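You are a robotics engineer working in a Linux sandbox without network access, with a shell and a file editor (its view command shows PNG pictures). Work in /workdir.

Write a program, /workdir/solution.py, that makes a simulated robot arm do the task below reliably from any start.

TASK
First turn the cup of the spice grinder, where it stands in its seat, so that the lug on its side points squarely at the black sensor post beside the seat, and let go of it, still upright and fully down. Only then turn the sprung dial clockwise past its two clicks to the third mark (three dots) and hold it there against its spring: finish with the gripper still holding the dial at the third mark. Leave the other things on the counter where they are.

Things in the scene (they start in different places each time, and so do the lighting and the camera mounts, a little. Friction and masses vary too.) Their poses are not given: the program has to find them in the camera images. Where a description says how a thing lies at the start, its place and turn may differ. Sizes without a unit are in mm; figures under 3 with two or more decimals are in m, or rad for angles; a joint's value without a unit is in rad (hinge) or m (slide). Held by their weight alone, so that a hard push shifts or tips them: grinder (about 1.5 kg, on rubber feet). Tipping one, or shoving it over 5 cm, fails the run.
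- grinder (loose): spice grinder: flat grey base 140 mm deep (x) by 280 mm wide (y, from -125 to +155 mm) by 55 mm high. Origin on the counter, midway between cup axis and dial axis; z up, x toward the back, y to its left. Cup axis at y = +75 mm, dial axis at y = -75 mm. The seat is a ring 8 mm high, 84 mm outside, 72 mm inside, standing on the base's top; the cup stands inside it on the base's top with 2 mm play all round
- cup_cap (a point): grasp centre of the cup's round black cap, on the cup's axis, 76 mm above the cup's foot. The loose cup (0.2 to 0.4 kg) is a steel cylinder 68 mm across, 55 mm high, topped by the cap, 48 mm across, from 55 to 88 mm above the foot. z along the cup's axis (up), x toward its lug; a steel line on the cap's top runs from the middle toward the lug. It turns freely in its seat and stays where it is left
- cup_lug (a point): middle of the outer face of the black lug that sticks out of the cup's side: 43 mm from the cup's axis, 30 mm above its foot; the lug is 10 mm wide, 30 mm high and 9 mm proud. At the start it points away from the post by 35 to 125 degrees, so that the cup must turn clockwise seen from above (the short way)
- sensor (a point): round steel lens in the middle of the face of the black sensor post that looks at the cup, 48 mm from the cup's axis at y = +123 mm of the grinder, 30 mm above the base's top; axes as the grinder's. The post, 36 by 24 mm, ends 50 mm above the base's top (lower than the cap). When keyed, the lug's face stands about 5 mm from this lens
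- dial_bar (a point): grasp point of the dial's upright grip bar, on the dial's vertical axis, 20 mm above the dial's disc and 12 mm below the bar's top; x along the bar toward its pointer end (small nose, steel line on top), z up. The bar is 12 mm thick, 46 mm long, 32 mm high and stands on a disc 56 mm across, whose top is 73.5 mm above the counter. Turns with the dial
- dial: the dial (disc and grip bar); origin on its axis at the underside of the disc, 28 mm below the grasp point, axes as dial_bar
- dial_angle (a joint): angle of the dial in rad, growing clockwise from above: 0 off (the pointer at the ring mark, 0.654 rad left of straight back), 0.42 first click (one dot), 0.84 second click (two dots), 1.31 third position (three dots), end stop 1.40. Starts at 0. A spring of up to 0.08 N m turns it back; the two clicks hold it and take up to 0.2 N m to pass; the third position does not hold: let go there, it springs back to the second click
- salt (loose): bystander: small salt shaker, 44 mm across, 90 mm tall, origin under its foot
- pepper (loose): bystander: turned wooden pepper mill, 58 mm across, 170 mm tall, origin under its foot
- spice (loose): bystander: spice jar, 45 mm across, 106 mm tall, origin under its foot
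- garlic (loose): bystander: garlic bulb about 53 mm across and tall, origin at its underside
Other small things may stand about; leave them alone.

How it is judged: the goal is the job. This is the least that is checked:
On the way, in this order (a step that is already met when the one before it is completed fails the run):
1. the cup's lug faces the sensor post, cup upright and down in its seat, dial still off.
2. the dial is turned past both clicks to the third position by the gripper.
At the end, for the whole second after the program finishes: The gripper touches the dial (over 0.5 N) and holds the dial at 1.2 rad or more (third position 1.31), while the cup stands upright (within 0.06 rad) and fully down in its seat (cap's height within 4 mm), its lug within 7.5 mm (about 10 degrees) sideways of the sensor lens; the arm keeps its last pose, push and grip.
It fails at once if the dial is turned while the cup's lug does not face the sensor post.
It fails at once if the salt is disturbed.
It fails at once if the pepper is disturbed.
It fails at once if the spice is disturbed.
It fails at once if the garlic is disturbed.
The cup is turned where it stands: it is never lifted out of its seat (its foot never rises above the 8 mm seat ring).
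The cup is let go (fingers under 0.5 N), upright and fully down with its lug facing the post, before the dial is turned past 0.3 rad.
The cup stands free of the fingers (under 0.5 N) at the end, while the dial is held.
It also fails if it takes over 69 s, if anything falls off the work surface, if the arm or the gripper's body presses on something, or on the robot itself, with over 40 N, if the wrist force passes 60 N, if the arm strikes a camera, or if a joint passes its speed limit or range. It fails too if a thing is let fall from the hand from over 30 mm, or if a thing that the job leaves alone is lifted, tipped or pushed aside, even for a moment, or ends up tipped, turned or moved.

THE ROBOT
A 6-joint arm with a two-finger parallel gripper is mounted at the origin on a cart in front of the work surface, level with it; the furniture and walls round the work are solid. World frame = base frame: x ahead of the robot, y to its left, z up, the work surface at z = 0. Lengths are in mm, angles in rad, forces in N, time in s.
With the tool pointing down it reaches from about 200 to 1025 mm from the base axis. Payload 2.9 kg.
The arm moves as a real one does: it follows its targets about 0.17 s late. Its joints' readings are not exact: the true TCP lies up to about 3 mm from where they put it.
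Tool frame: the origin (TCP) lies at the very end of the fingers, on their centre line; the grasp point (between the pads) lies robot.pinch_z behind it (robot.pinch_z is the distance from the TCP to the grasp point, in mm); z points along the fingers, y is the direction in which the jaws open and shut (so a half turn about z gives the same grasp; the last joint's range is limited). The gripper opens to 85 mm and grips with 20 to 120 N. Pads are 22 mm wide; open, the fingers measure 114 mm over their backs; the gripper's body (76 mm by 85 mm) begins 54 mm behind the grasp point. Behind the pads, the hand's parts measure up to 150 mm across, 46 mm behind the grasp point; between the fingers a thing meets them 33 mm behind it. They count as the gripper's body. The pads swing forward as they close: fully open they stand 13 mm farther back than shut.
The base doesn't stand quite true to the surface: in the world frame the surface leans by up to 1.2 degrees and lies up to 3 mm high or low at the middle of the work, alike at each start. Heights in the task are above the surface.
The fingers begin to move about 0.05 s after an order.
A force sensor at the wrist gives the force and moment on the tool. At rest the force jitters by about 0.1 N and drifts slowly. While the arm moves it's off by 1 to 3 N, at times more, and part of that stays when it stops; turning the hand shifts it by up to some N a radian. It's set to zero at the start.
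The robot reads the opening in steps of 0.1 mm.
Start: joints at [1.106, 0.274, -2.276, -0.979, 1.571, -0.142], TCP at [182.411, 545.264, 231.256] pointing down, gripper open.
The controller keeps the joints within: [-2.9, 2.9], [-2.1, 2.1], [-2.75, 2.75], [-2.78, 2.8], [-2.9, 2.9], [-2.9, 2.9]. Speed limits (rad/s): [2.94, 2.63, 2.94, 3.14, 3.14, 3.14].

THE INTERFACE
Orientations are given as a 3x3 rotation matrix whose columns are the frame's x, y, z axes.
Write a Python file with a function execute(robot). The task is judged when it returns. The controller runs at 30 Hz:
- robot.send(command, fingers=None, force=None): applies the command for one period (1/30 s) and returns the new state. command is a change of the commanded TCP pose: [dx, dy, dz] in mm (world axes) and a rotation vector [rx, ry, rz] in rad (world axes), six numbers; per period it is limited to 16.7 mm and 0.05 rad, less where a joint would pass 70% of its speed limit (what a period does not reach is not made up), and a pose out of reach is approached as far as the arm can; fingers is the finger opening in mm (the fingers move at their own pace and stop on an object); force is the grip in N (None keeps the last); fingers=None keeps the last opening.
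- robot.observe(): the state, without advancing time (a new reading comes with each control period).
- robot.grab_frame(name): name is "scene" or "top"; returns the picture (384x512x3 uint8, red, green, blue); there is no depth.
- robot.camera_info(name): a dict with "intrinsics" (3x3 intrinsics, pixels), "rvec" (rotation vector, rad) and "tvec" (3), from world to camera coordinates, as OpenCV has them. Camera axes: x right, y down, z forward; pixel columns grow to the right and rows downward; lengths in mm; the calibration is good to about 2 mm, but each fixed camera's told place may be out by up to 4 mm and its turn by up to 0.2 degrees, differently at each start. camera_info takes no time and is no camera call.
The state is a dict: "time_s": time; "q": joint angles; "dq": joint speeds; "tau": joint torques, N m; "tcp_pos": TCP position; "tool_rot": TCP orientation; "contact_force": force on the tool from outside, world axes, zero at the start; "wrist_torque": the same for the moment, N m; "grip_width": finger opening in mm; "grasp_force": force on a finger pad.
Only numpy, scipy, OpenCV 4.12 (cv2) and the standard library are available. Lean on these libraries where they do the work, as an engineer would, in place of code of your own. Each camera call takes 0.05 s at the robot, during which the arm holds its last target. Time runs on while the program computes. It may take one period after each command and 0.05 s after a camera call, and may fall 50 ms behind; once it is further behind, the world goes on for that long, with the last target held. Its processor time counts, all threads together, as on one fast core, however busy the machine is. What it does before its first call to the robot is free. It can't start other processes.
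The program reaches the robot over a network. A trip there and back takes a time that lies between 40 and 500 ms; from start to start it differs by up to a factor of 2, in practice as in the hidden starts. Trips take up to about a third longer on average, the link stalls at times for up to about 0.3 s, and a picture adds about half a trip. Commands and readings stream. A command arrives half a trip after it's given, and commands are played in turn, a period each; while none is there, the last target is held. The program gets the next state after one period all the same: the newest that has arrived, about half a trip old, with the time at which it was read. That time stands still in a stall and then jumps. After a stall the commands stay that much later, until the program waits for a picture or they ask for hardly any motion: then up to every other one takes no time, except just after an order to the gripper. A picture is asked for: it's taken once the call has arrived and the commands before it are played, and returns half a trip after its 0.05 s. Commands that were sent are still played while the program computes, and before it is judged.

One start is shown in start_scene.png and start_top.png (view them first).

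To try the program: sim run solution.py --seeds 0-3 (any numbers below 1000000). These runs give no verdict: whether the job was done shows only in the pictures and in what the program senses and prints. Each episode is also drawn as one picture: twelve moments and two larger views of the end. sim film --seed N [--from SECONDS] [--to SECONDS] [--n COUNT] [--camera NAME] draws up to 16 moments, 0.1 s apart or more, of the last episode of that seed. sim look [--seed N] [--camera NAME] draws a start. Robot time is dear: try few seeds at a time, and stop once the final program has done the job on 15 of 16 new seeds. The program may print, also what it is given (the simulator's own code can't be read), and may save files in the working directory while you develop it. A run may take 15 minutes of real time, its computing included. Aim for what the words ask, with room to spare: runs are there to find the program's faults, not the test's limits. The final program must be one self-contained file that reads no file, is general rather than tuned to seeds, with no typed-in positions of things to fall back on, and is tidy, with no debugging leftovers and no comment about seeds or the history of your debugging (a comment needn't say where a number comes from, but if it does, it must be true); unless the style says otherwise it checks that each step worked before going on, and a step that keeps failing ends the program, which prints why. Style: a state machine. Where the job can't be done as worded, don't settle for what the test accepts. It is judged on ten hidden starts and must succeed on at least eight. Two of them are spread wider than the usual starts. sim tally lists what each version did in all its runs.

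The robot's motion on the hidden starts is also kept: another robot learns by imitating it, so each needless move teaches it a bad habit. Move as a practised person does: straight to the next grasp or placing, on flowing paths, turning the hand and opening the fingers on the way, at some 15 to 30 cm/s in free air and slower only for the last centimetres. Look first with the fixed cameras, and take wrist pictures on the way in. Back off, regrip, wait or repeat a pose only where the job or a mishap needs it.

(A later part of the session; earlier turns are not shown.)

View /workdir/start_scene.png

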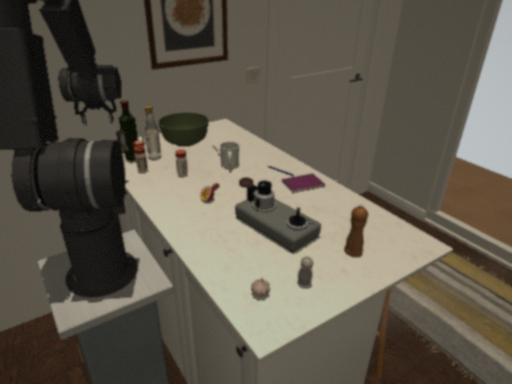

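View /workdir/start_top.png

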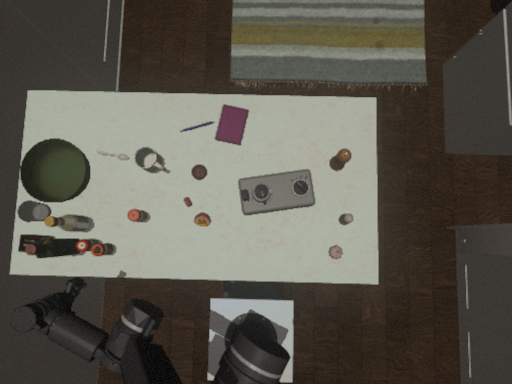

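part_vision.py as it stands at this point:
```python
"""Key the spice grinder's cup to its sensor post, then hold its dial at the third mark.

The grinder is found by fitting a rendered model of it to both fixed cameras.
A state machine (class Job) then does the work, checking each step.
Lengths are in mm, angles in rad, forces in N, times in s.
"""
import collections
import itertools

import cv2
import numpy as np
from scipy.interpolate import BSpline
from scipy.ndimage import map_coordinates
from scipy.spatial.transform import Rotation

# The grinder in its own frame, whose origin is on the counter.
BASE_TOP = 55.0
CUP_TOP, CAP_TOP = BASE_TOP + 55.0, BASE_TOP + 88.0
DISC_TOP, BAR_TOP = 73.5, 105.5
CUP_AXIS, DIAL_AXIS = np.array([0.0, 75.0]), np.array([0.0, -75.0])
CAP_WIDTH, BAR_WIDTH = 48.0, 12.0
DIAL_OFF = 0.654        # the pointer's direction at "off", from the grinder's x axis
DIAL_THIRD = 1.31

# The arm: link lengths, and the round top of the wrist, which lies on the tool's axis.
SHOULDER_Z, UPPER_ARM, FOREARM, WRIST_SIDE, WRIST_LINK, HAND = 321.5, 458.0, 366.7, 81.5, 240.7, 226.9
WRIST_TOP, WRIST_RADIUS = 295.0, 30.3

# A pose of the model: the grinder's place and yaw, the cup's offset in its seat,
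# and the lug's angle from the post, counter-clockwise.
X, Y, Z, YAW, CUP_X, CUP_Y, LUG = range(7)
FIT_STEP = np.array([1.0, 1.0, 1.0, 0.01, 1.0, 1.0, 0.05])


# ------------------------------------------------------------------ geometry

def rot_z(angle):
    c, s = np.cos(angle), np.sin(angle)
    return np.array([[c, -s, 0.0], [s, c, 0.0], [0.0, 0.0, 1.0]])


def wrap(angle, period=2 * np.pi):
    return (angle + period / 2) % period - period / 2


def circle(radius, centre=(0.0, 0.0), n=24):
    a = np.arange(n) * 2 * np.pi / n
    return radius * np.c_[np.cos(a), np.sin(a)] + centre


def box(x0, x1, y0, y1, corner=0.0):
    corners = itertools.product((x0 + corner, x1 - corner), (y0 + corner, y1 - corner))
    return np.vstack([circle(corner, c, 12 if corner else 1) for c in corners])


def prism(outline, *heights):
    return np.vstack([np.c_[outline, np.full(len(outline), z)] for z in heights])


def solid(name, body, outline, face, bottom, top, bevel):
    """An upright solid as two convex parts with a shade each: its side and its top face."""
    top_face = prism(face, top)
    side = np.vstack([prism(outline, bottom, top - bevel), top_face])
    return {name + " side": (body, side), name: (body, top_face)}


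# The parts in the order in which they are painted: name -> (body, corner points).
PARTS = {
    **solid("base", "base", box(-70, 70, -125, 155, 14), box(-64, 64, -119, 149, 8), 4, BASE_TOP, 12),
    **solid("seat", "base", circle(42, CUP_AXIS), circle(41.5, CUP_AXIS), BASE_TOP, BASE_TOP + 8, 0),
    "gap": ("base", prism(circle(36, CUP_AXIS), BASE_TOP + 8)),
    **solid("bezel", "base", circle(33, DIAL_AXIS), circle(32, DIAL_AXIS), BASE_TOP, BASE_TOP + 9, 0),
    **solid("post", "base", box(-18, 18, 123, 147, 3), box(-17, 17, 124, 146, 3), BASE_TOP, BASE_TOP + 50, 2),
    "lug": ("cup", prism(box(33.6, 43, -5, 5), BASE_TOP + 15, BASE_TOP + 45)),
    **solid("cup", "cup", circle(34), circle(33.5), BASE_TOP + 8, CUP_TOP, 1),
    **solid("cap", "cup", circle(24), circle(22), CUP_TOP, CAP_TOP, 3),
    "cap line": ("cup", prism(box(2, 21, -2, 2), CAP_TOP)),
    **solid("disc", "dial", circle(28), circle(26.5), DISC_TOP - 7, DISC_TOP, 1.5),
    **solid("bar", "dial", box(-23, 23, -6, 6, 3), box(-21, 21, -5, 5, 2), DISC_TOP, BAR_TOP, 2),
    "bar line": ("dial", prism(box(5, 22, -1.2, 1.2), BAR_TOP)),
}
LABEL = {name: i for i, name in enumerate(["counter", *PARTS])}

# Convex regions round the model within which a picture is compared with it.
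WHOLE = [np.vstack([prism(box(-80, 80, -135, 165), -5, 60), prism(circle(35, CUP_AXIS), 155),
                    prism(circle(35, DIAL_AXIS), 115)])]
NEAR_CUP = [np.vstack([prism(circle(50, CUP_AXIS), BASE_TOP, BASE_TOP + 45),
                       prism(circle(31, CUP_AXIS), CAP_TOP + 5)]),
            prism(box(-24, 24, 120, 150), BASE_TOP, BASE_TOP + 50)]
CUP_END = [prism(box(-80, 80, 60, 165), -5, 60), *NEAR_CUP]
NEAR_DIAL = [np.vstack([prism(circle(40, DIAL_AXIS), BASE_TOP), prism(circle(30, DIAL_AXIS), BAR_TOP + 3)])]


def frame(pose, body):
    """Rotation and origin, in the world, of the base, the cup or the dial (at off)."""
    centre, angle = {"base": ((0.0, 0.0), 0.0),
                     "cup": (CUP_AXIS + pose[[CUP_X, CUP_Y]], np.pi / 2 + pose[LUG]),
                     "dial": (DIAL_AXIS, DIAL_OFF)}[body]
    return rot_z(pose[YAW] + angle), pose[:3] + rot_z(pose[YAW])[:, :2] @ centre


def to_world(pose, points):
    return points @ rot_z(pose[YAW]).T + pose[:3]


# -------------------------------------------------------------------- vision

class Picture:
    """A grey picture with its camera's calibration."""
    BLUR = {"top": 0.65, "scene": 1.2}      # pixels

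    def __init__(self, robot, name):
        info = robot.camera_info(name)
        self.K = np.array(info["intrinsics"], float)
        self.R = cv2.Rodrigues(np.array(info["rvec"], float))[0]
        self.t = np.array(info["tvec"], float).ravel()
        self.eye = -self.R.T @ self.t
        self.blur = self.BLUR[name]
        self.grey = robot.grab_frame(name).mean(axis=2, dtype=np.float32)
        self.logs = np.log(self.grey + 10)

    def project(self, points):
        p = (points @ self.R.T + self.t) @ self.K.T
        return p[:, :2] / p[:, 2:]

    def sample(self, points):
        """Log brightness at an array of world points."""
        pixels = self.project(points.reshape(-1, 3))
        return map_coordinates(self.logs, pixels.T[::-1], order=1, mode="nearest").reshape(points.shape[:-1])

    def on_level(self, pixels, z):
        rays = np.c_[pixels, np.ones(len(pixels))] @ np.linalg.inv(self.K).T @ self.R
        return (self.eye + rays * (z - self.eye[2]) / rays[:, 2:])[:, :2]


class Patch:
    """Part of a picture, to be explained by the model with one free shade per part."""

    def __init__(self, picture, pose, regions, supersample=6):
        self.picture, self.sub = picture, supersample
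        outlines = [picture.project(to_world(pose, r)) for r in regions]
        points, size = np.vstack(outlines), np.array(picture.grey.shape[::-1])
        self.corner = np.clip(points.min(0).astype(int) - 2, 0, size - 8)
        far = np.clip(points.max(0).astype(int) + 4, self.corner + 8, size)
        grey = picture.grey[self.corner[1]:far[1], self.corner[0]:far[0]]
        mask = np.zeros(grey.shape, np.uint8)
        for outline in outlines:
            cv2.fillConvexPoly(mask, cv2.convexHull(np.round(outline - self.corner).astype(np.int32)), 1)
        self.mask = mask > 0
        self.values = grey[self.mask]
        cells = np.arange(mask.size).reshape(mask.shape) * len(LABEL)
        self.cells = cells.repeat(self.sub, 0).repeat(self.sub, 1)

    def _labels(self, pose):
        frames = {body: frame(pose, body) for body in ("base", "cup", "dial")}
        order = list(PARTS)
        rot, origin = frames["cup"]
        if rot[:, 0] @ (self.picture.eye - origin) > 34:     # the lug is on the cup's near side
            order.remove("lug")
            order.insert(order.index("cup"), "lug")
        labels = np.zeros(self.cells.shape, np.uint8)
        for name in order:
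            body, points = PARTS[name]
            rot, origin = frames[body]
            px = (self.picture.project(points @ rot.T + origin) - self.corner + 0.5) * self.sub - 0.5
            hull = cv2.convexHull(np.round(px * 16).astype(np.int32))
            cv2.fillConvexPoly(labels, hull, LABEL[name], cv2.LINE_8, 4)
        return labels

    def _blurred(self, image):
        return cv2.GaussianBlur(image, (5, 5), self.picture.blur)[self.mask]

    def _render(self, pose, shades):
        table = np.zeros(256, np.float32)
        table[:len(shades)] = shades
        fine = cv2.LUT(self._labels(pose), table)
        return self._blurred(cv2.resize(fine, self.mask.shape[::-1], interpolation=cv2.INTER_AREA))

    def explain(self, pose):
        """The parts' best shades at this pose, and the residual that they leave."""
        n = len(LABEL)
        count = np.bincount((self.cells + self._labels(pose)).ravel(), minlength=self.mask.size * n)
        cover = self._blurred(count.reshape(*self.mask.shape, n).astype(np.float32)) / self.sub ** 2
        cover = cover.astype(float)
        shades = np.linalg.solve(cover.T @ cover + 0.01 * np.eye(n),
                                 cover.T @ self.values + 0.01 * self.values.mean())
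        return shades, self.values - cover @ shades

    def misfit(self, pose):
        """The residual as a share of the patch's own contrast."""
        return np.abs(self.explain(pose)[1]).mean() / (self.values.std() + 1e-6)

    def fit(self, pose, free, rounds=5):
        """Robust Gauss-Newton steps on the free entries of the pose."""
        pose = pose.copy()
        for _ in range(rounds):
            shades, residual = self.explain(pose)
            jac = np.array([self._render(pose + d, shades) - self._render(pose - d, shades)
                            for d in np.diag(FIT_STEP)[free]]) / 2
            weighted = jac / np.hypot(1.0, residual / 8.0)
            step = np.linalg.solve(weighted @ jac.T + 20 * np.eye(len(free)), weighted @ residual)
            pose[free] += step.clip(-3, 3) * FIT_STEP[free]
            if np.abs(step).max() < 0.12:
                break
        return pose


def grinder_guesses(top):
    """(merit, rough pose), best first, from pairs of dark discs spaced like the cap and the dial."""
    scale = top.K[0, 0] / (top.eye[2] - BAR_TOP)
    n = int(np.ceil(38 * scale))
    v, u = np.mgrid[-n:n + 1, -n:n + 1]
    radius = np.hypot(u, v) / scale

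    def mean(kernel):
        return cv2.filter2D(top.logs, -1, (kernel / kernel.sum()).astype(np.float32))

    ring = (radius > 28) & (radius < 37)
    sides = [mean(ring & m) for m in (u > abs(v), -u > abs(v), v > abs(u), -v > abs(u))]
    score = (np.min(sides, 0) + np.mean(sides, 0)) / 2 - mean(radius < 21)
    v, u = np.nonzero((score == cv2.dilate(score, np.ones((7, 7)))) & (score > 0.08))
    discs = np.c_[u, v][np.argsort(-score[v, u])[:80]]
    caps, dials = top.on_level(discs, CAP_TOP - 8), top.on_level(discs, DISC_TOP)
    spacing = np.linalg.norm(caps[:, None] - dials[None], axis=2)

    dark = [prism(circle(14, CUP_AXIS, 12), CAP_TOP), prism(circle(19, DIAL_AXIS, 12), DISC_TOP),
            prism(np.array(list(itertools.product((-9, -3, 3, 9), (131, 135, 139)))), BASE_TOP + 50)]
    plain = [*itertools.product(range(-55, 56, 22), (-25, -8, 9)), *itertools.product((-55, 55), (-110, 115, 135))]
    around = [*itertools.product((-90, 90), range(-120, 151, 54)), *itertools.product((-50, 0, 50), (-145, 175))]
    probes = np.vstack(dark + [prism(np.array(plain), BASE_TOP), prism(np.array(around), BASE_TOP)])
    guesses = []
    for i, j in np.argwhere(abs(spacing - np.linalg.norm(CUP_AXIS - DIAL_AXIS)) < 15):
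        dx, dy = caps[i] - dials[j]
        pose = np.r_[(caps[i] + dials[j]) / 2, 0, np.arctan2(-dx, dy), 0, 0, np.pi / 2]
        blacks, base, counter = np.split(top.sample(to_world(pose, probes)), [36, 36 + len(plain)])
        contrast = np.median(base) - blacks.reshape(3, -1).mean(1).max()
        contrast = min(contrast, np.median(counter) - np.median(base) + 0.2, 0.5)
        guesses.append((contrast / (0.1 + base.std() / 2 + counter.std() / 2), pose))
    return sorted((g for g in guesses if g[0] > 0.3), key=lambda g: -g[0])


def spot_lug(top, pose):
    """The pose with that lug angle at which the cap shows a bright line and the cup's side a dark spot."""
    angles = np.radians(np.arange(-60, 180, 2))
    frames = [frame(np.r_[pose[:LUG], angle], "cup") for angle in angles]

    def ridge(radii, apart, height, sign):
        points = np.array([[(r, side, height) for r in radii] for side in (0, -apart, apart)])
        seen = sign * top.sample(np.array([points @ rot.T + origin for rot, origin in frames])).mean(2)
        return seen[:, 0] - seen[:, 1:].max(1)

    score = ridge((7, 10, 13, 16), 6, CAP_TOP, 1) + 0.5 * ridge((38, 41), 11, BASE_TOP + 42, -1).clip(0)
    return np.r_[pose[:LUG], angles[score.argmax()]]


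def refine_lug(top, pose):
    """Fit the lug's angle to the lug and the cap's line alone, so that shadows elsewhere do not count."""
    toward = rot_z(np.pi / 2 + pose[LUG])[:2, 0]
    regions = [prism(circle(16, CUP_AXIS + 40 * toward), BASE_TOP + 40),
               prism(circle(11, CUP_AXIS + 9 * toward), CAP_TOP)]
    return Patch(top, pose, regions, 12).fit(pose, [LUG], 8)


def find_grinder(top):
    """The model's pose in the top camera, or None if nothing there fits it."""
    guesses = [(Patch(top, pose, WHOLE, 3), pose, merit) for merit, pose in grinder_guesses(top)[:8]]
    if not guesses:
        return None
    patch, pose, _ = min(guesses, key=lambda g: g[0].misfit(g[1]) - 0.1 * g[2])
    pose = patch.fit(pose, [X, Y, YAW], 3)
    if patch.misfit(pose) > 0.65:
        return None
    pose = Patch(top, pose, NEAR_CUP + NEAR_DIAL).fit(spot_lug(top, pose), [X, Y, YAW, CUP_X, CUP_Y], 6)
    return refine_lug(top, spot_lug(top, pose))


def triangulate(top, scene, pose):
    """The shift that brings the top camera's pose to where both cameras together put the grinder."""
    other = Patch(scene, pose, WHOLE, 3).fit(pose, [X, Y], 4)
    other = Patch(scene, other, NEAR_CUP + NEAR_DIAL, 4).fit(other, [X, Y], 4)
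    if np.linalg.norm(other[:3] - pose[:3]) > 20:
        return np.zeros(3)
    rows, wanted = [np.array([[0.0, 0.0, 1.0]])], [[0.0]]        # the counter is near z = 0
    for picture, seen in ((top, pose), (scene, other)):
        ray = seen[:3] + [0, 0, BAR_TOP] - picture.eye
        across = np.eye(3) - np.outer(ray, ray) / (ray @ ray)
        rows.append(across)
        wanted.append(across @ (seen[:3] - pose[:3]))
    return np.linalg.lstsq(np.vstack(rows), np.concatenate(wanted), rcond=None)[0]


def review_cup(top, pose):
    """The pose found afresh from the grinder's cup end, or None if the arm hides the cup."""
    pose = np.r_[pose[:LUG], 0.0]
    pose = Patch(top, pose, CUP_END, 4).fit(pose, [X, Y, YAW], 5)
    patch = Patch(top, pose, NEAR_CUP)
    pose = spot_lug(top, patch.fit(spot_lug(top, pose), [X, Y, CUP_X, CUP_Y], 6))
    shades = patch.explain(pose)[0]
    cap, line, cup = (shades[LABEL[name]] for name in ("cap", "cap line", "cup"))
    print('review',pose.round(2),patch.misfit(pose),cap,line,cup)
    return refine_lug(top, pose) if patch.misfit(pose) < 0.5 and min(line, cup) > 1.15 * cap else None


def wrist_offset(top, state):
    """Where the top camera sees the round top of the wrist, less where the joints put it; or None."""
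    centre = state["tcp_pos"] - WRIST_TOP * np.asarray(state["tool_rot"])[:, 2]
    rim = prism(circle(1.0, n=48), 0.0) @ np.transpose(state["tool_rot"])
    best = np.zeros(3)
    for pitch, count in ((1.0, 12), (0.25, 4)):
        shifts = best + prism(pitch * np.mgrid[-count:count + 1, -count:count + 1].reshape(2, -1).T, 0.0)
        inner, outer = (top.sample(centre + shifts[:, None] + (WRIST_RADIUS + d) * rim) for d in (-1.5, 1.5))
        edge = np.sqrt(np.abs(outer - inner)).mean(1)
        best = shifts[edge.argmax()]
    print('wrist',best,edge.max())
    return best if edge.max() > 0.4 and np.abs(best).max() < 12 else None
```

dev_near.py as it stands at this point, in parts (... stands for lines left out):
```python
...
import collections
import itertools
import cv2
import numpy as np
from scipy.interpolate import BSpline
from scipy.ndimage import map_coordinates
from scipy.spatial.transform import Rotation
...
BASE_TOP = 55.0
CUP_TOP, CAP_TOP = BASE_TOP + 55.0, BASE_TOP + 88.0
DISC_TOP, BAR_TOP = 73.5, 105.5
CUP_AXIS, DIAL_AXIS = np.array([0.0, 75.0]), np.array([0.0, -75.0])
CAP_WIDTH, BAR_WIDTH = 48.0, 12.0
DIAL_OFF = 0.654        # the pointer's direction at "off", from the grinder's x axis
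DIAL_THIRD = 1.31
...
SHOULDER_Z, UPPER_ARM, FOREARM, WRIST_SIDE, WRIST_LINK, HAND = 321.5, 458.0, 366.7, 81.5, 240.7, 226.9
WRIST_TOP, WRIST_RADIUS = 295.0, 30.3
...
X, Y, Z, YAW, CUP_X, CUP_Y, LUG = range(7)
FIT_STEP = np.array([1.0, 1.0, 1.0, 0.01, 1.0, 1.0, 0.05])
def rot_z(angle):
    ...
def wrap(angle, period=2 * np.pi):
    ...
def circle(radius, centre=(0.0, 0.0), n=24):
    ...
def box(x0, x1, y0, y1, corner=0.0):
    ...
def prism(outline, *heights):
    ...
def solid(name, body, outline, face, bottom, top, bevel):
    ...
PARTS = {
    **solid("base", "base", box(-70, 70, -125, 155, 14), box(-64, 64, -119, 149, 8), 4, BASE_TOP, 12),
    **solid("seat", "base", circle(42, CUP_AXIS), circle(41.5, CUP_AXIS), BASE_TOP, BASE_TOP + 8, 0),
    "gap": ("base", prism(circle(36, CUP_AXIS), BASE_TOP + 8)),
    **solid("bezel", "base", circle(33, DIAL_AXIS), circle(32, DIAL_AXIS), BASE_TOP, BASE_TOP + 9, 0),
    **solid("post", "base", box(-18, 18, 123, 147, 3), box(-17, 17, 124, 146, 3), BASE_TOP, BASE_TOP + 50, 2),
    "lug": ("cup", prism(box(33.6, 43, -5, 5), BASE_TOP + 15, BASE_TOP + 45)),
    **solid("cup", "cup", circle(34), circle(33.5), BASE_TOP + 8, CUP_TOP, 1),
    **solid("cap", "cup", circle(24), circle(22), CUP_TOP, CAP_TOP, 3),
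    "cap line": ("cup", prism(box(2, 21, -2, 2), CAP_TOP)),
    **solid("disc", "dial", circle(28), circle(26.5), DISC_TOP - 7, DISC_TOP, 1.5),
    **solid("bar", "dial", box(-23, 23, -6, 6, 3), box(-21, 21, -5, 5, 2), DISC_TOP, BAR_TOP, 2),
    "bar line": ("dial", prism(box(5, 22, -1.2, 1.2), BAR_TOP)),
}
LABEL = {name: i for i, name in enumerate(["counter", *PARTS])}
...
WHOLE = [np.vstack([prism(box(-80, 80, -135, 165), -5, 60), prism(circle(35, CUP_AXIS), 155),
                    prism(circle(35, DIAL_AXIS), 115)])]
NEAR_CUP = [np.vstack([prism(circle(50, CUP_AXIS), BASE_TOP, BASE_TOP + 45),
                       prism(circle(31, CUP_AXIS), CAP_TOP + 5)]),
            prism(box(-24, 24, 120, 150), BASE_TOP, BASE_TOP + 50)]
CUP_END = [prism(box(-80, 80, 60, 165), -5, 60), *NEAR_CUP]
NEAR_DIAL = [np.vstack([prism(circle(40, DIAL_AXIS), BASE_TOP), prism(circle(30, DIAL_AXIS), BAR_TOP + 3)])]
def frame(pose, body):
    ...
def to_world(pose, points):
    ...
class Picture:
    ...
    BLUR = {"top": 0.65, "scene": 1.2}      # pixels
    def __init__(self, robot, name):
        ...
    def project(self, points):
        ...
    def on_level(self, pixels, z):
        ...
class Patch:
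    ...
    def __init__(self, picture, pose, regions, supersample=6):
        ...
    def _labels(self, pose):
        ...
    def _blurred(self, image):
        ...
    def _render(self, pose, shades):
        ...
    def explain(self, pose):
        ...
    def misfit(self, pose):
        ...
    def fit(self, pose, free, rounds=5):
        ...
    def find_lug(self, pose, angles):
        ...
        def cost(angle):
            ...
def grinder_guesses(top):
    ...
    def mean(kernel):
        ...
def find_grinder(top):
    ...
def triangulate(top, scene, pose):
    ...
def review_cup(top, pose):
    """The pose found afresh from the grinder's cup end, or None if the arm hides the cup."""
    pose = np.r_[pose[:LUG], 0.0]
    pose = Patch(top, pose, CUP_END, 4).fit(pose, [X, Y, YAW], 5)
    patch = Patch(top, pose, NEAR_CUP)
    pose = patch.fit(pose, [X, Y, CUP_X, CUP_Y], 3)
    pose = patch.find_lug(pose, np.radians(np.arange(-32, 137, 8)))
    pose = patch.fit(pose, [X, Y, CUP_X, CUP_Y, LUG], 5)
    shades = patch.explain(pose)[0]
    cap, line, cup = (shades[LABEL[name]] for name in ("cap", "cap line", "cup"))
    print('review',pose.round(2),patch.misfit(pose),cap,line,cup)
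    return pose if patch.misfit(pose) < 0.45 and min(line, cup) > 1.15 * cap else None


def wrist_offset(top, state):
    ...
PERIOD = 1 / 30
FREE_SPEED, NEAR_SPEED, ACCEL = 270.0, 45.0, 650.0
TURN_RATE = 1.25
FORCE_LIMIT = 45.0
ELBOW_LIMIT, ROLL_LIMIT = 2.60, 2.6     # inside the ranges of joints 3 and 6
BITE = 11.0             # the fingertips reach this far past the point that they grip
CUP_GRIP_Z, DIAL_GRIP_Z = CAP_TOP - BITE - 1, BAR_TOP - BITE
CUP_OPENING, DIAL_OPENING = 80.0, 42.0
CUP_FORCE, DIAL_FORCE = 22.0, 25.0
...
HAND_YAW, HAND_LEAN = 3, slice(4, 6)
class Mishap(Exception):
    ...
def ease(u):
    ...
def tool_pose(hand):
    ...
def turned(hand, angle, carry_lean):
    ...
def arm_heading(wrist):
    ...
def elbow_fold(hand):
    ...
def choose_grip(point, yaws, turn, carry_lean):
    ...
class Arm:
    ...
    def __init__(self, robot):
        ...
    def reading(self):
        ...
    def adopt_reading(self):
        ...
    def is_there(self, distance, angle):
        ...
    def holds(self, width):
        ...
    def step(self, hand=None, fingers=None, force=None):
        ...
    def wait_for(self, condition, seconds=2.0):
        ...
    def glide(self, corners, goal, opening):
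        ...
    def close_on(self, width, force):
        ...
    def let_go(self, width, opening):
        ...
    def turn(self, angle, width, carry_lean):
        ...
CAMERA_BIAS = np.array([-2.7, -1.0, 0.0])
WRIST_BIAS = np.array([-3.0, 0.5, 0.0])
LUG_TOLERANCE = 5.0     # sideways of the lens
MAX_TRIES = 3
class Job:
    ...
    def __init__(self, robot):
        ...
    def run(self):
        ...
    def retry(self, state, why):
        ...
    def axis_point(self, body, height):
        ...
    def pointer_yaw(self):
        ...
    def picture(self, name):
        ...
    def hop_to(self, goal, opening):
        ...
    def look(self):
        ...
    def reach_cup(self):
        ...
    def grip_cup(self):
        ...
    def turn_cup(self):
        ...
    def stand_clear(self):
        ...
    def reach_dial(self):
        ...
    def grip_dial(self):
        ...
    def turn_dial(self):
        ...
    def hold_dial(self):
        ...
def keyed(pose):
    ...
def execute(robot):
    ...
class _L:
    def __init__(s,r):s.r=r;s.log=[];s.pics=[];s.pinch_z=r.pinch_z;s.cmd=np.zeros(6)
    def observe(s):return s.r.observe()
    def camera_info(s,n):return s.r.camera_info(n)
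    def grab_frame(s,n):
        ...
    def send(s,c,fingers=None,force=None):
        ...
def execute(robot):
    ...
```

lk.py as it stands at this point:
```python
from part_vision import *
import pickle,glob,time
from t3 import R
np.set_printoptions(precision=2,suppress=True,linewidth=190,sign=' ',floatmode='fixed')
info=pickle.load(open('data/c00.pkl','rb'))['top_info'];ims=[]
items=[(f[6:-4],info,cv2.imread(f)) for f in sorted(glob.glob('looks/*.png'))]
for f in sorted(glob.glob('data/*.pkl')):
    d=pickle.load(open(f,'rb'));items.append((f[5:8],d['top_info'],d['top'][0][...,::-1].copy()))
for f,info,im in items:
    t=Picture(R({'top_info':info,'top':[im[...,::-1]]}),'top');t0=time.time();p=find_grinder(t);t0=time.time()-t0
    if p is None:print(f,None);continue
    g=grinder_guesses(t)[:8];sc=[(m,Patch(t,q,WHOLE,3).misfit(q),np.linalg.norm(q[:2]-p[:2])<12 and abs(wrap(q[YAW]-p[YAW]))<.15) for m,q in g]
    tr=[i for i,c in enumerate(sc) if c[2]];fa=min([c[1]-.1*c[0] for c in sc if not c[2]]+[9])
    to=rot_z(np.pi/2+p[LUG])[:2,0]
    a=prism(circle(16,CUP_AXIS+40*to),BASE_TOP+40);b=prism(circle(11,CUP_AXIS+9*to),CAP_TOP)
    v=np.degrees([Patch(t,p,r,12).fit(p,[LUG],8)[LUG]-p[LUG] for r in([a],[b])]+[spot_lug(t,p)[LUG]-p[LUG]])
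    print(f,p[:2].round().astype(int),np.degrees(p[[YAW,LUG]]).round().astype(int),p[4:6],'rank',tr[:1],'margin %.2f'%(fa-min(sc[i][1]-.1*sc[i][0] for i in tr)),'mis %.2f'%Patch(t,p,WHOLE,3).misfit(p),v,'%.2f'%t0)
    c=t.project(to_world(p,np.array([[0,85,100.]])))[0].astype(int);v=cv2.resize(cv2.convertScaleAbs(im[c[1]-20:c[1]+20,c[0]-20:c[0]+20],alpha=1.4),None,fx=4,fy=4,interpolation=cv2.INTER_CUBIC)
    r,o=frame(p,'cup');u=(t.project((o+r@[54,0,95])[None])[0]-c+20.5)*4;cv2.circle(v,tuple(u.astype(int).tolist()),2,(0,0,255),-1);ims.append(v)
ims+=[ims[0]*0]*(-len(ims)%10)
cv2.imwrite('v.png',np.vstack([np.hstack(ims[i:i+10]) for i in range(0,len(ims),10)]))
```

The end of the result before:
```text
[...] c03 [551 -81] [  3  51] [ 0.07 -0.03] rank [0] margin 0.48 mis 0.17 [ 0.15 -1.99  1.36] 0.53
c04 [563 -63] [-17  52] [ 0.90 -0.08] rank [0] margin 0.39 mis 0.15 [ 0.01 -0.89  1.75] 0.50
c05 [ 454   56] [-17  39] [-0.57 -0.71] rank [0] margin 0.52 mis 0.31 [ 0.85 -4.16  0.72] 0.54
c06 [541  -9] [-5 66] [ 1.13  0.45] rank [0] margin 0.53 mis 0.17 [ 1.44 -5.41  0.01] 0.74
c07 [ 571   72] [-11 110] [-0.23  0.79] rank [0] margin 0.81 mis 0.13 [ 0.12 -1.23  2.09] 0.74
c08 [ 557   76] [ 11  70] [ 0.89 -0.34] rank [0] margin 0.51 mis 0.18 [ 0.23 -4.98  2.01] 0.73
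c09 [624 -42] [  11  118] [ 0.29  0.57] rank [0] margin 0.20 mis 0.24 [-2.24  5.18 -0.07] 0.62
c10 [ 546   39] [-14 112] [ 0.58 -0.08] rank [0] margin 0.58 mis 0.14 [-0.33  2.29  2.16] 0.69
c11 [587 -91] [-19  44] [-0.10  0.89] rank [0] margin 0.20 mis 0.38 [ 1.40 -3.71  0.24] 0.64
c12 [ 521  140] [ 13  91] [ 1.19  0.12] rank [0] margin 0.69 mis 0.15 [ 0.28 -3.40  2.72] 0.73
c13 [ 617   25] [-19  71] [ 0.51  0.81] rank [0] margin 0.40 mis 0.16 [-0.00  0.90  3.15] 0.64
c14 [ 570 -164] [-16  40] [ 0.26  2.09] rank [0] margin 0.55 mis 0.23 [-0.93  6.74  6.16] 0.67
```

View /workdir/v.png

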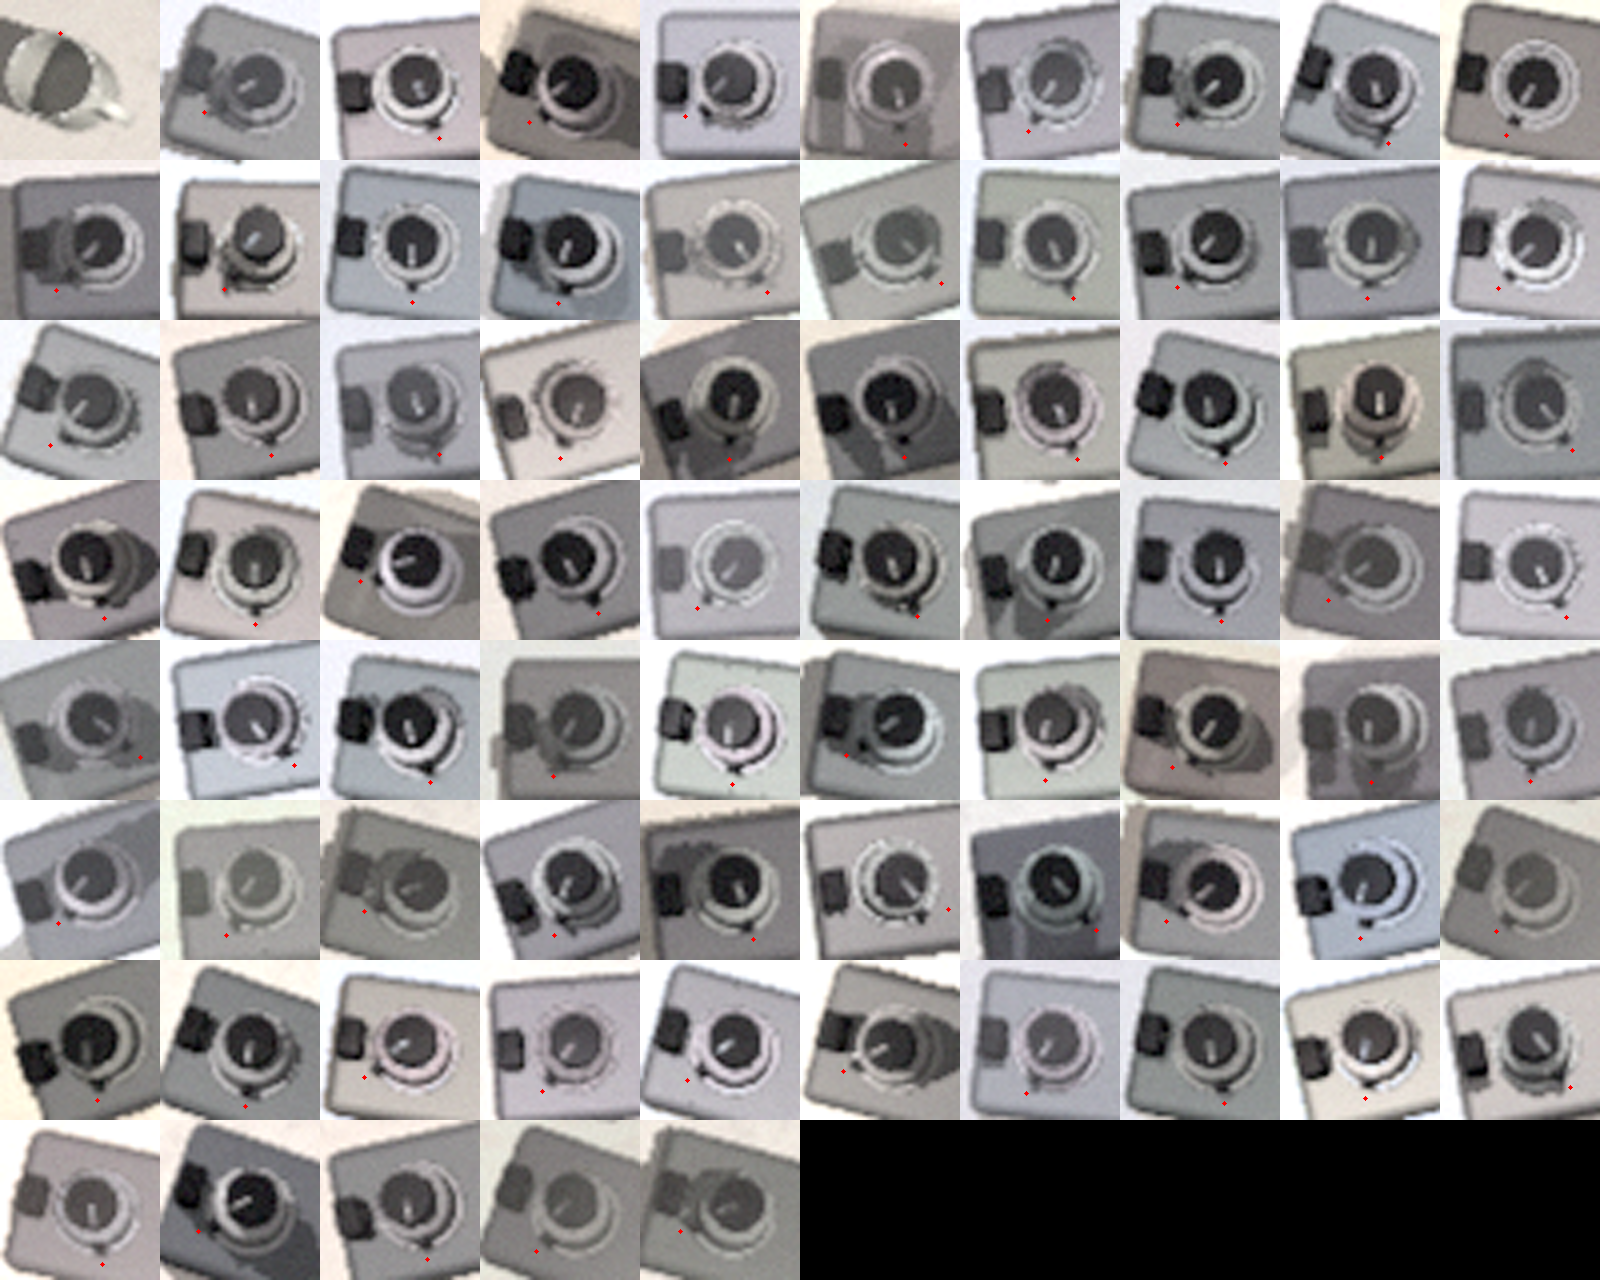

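```bash
cd /workdir; python3 - <<'E'
s=open('part_vision.py').read()
def rep(a,b):
    global s
    assert a in s,a
    s=s.replace(a,b)
rep("np.abs(self.explain(pose)[1]).mean() / (self.values.std() + 1e-6)","self.explain(pose)[1].std() / (self.values.std() + 1e-6)")
a=s.index('def spot_lug');b=s.index('def refine_lug')
s=s[:a]+'''def spot_lug(top, pose):
    """The pose with the lug roughly where the model fits best and the cap shows a bright line."""
    patch = Patch(top, pose, NEAR_CUP, 4)
    probes = np.array([[(r, side, CAP_TOP) for r in (7, 10, 13, 16)] for side in (0, -6, 6)])

    def cost(trial):
        rot, origin = frame(trial, "cup")
        line, left, right = top.sample(probes @ rot.T + origin).mean(1)
        return np.log(np.abs(patch.explain(trial)[1]).mean() + 1e-6) - 0.3 * (line - (left + right) / 2)

    return min((np.r_[pose[:LUG], angle] for angle in np.radians(np.arange(-40, 161, 8))), key=cost)


'''+s[b:]
rep('''.fit(spot_lug(top, pose), [X, Y, YAW, CUP_X, CUP_Y], 6)
    return refine_lug(top, spot_lug(top, pose))''','''.fit(spot_lug(top, pose), [X, Y, YAW, CUP_X, CUP_Y, LUG], 6)
    return refine_lug(top, pose)''')
rep('''    pose = spot_lug(top, patch.fit(spot_lug(top, pose), [X, Y, CUP_X, CUP_Y], 6))
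''','''    pose = patch.fit(pose, [X, Y, CUP_X, CUP_Y], 3)
    pose = patch.fit(spot_lug(top, pose), [X, Y, CUP_X, CUP_Y, LUG], 5)
''')
rep("g[0].misfit(g[1]) - 0.1 * g[2]","g[0].misfit(g[1]) - 0.2 * g[2]")
rep("> 0.65","> 0.75")
open('part_vision.py','w').write(s)
s=open('lk.py').read()
s=s.replace('-.1*','-.2*').replace("'rank',tr[:1]","'rank',tr[:1],'merit %.2f'%sc[tr[0]][0]")
open('lk.py','w').write(s)
E
OMP_NUM_THREADS=1 python3 lk.py
```

View /workdir/v.png

```text
20 [607 -95] [   0  141] [-1.96 -2.36] rank [0] merit 1.63 margin 0.17 mis 0.49 [  8.51 -10.81 -13.13] 0.83
21 [527 -46] [-19  43] [ 0.41 -1.35] rank [0] merit 4.10 margin 0.68 mis 0.45 [ 2.39 -0.91 -3.07] 0.84
22 [565 -47] [   4  109] [ 0.33 -2.52] rank [0] merit 3.46 margin 0.90 mis 0.39 [ 0.24 -2.94 -5.07] 0.77
23 [ 594   96] [-18  52] [ 1.79 -1.38] rank [0] merit 1.86 margin 0.52 mis 0.41 [ 1.19 -3.10 -4.19] 0.83
24 [ 511   65] [  0  46] [ 1.61  0.38] rank [0] merit 3.19 margin 0.76 mis 0.36 [  0.79 -10.02  -5.55] 0.78
25 [ 445 -103] [ -7 107] [ 1.09 -0.92] rank [0] merit 1.96 margin 0.35 mis 0.59 [-1.94  2.96  5.25] 0.87
26 [466 -54] [  7  53] [ 2.41 -1.41] rank [0] merit 3.31 margin 0.65 mis 0.34 [ 0.40 -4.47 -5.06] 0.75
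27 [451 -33] [-9 53] [ 1.42 -2.11] rank [0] merit 3.86 margin 0.82 mis 0.34 [ 0.46 -0.24  3.05] 0.83
28 [536  -1] [-19 120] [ 0.46 -0.70] rank [0] merit 3.58 margin 0.68 mis 0.46 [-0.79  2.31  0.33] 0.78
29 [405 -33] [-11  72] [ 1.26 -0.08] rank [0] merit 3.97 margin 0.97 mis 0.24 [ 0.14 -0.72  0.01] 0.43
30 [466 -94] [  1  48] [-0.23 -0.09] rank [0] merit 2.82 margin 0.49 mis 0.48 [ 0.37 -0.74  0.48] 0.49
31 [625 -29] [-3 55] [ 1.14 -2.21] rank [0] merit 1.80 margin 0.21 mis 0.54 [ 0.63 -2.13  1.06] 0.48
32 [444 -12] [-8 95] [ 2.20 -0.26] rank [0] merit 3.33 margin 0.74 mis 0.28 [-0.10  0.56  1.23] 0.41
33 [ 579   67] [-11  86] [ 1.36  0.18] rank [0] merit 3.91 margin 0.71 mis 0.37 [ 0.67 -0.94  2.44] 0.81
34 [505 -50] [   7  116] [-0.38 -0.19] rank [0] merit 4.66 margin 1.06 mis 0.26 [-0.63  3.29  3.94] 0.70
35 [553 -94] [  17  117] [ 0.42 -3.69] rank [0] merit 4.01 margin 0.98 mis 0.29 [ 0.20 -5.25 -4.96] 0.84
36 [427  -8] [ -5 113] [ 2.51 -0.09] rank [0] merit 3.75 margin 0.63 mis 0.36 [ 0.01  0.21 -0.74] 0.62
37 [620 -77] [  6  41] [ 0.06 -2.79] rank [0] merit 3.94 margin 0.76 mis 0.32 [ 1.61 -7.35 -9.10] 0.90
38 [ 475 -111] [  4  81] [ 2.99  0.99] rank [0] merit 3.97 margin 0.59 mis 0.33 [ 2.73 -7.09 -9.31] 0.97
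39 [466 -37] [-8 58] [ 1.13 -0.18] rank [0] merit 3.46 margin 0.80 mis 0.34 [ 0.29 -4.24 -1.59] 0.83
40 [ 533   14] [-20  43] [ 1.19  1.15] rank [0] merit 3.50 margin 0.72 mis 0.38 [-3.45 12.73 13.38] 0.89
41 [ 488  134] [ 12  91] [ 2.82 -0.77] rank [0] merit 2.45 margin 0.59 mis 0.39 [ 0.42 -3.30 -3.11] 0.63
42 [ 589   44] [   5  107] [ 1.92  0.20] rank [0] merit 3.28 margin 0.59 mis 0.48 [-0.06  0.13 -2.67] 0.82
43 [ 469 -124] [ 13  59] [-0.63 -2.65] rank [0] merit 3.45 margin 0.83 mis 0.31 [-0.68  4.86  4.83] 0.79
44 [ 547 -108] [ 18  68] [-0.39  1.31] rank [0] merit 1.92 margin 0.31 mis 0.53 [ 0.16 -0.97 -3.73] 0.84
45 [ 436   71] [ 12  85] [ 1.52 -0.82] rank [0] merit 1.89 margin 0.32 mis 0.55 [ 0.97 -3.98 -4.77] 0.71
46 [488 -37] [   4  105] [ 2.25 -0.16] rank [0] merit 3.12 margin 0.60 mis 0.32 [-0.56  1.77 -1.32] 0.88
47 [ 621   77] [-15 115] [ 1.56  0.87] rank [0] merit 4.07 margin 1.04 mis 0.27 [  0.46 -11.41  -2.88] 0.83
48 [606 -90] [  8  84] [ 1.99 -1.57] rank [0] merit 2.89 margin 0.67 mis 0.49 [-0.34  0.32 -3.84] 0.90
49 [ 445 -102] [   1  124] [ 0.91 -1.58] rank [0] merit 3.75 margin 0.68 mis 0.36 [-0.25  1.32 -3.89] 0.85
50 [ 555  109] [ 16  84] [ 0.55  0.95] rank [0] merit 3.61 margin 0.83 mis 0.42 [ 1.80 -6.71 -4.13] 0.86
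51 [559  -7] [-14 100] [ 2.25 -2.54] rank [0] merit 3.09 margin 0.64 mis 0.29 [ 0.31 -2.39 -3.67] 0.91
52 [565 -38] [-20  33] [ 1.73 -0.99] rank [0] merit 2.36 margin 0.63 mis 0.42 [ 2.72 -3.51 -0.81] 0.86
53 [ 478  132] [ 16  98] [ 1.05 -0.14] rank [0] merit 4.45 margin 1.06 mis 0.39 [-0.11  0.24 -2.35] 0.89
54 [ 438 -103] [  2  47] [ 1.59 -2.42] rank [0] merit 3.55 margin 0.60 mis 0.36 [ 0.38 -4.09  1.01] 0.75
55 [ 526  142] [-10 120] [ 2.80 -0.37] rank [0] merit 4.31 margin 0.95 mis 0.47 [-2.24  2.99  0.45] 0.92
56 [628  -2] [  9  68] [ 1.07 -2.90] rank [0] merit 2.01 margin 0.32 mis 0.47 [ 0.23 -0.92 -3.97] 0.65
57 [ 592 -131] [ -8 101] [ 2.36  0.19] rank [0] merit 3.92 margin 0.89 mis 0.30 [ 0.75 -2.74  2.81] 0.85
58 [ 489   54] [-13  50] [ 2.41 -0.13] rank [0] merit 3.90 margin 1.03 mis 0.32 [-1.30  7.82 -1.73] 0.64
59 [ 452   22] [ -5 121] [ 1.50 -3.15] rank [0] merit 4.09 margin 1.00 mis 0.31 [ 0.14 -0.74 -1.49] 0.96
60 [504 -85] [  18  123] [ 1.82  1.32] rank [0] merit 2.68 margin 0.42 mis 0.54 [ 0.08 -0.08 -2.93] 0.85
61 [ 435   76] [   8  120] [ 0.85  0.34] rank [0] merit 3.85 margin 0.91 mis 0.28 [ 0.72 -4.93 -0.39] 0.74
62 [ 580  113] [-10 114] [ 1.90 -0.38] rank [0] merit 3.95 margin 0.78 mis 0.29 [ 0.77 -6.72 -1.70] 0.78
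63 [ 561   88] [-1 61] [ 2.35 -2.93] rank [0] merit 4.03 margin 0.89 mis 0.41 [ 1.20 -1.40  2.57] 0.67
64 [ 501   80] [-9 93] [ 1.56 -0.42] rank [0] merit 3.42 margin 0.97 mis 0.35 [ 0.50 -6.81 -5.43] 0.83
65 [558 -74] [-11  41] [ 1.79 -0.54] rank [0] merit 3.34 margin 0.50 mis 0.47 [-0.05  1.21 -0.50] 0.90
66 [ 570   83] [  4  76] [ 0.74 -0.05] rank [0] merit 3.69 margin 0.89 mis 0.37 [ 0.57 -7.36 -3.65] 0.91
67 [ 524 -130] [-10  52] [ 0.47  0.19] rank [0] merit 3.84 margin 0.81 mis 0.42 [-1.95  7.08  3.80] 0.86
68 [ 527  147] [  2  79] [ 1.07 -1.66] rank [0] merit 2.16 margin 0.44 mis 0.50 [ 1.25 -0.97  0.64] 0.71
69 [ 617   18] [  9  77] [ 1.37 -0.01] rank [0] merit 3.26 margin 0.80 mis 0.31 [-0.17  1.42  2.90] 0.73
70 [ 543   99] [ 17  33] [ 2.78 -2.87] rank [0] merit 2.36 margin 0.52 mis 0.40 [ 0.57 -0.77 -1.43] 0.87
71 [621  -3] [  4  55] [ 0.74 -1.10] rank [0] merit 3.24 margin 0.95 mis 0.35 [ 0.34 -3.15  0.94] 0.85
72 [ 544 -149] [-17  39] [ 0.44 -1.84] rank [0] merit 3.89 margin 0.95 mis 0.37 [-1.41  4.09  0.84] 0.62
73 [ 497   81] [ 18  51] [ 0.70 -2.17] rank [0] merit 3.87 margin 0.63 mis 0.56 [ 1.28 -9.18 -3.13] 0.82
74 [533 -96] [   5  104] [ 0.77  2.22] rank [0] merit 2.70 margin 0.40 mis 0.44 [-1.24  5.36  8.41] 0.90
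75 [ 418 -147] [   6  146] [-0.16 -0.27] rank [0] merit 3.90 margin 0.80 mis 0.45 [-0.66 -0.30 -2.50] 0.79
76 [ 630   16] [   7  123] [-2.11 -0.94] rank [0] merit 2.34 margin 0.59 mis 0.38 [ 0.01  0.07 -3.45] 0.80
77 [ 461    2] [-8 44] [-0.66 -0.79] rank [0] merit 2.96 margin 0.37 mis 0.42 [-2.77  4.70  4.49] 0.94
78 [ 469  167] [ 12  66] [ 1.20  0.08] rank [0] merit 4.00 margin 1.07 mis 0.27 [ 0.09 -0.84 -1.61] 0.81
79 [ 580   29] [-21  72] [ 1.85  1.25] rank [0] merit 1.42 margin 0.42 mis 0.27 [ 0.19 -2.99  0.16] 0.87
c00 [ 468  199] [ 18  72] [-0.03  0.88] rank [0] merit 4.35 margin 1.20 mis 0.22 [-1.20  3.36  0.11] 0.86
c01 [ 607    3] [-20 102] [-0.68  0.70] rank [0] merit 4.10 margin 1.20 mis 0.28 [ 0.86 -5.73 -6.46] 0.94
c02 [571 -15] [-9 41] [-0.75  0.30] rank [0] merit 3.96 margin 1.04 mis 0.25 [-0.33  1.96 -0.94] 0.80
c03 [551 -81] [  3  51] [ 0.10  0.16] rank [0] merit 4.00 margin 0.99 mis 0.24 [ 0.05 -0.97 -3.14] 0.80
c04 [563 -63] [-17  52] [ 0.74 -0.34] rank [0] merit 4.07 margin 0.92 mis 0.21 [ 0.24 -1.52 -3.59] 0.90
c05 [ 454   56] [-17  38] [-0.58 -0.78] rank [0] merit 3.49 margin 0.88 mis 0.46 [ 1.50 -3.87 -6.45] 0.89
c06 [541  -8] [-5 66] [ 1.11  0.47] rank [0] merit 4.19 margin 1.03 mis 0.25 [ 1.71 -4.98 -1.76] 0.85
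c07 [ 571   72] [-11 110] [-0.21  0.75] rank [0] merit 4.26 margin 1.24 mis 0.19 [ 0.19 -1.27  2.27] 0.75
c08 [ 557   76] [ 11  70] [ 0.74 -0.33] rank [0] merit 3.24 margin 0.77 mis 0.26 [ 0.24 -4.99 -5.95] 0.69
c09 [624 -42] [  11  118] [ 0.67  0.71] rank [0] merit 3.35 margin 0.62 mis 0.35 [-2.32  5.68  2.29] 0.91
c10 [ 546   39] [-14 112] [ 0.60 -0.22] rank [0] merit 3.96 margin 1.13 mis 0.20 [-0.31  1.85  0.46] 0.77
c11 [588 -91] [-19  45] [ 0.08  1.43] rank [0] merit 1.68 margin 0.41 mis 0.49 [ 1.35 -1.40 -5.09] 0.99
c12 [ 521  140] [ 13  91] [ 1.17 -0.10] rank [0] merit 2.69 margin 0.93 mis 0.22 [ 0.47 -4.02 -2.80] 0.80
c13 [ 617   25] [-18  71] [ 0.39  0.56] rank [0] merit 1.56 margin 0.69 mis 0.21 [-0.04  0.01  1.44] 0.75
c14 [ 570 -164] [-16  39] [ 0.22  1.76] rank [0] merit 3.78 margin 0.96 mis 0.38 [-0.87  5.83  1.20] 0.69
```

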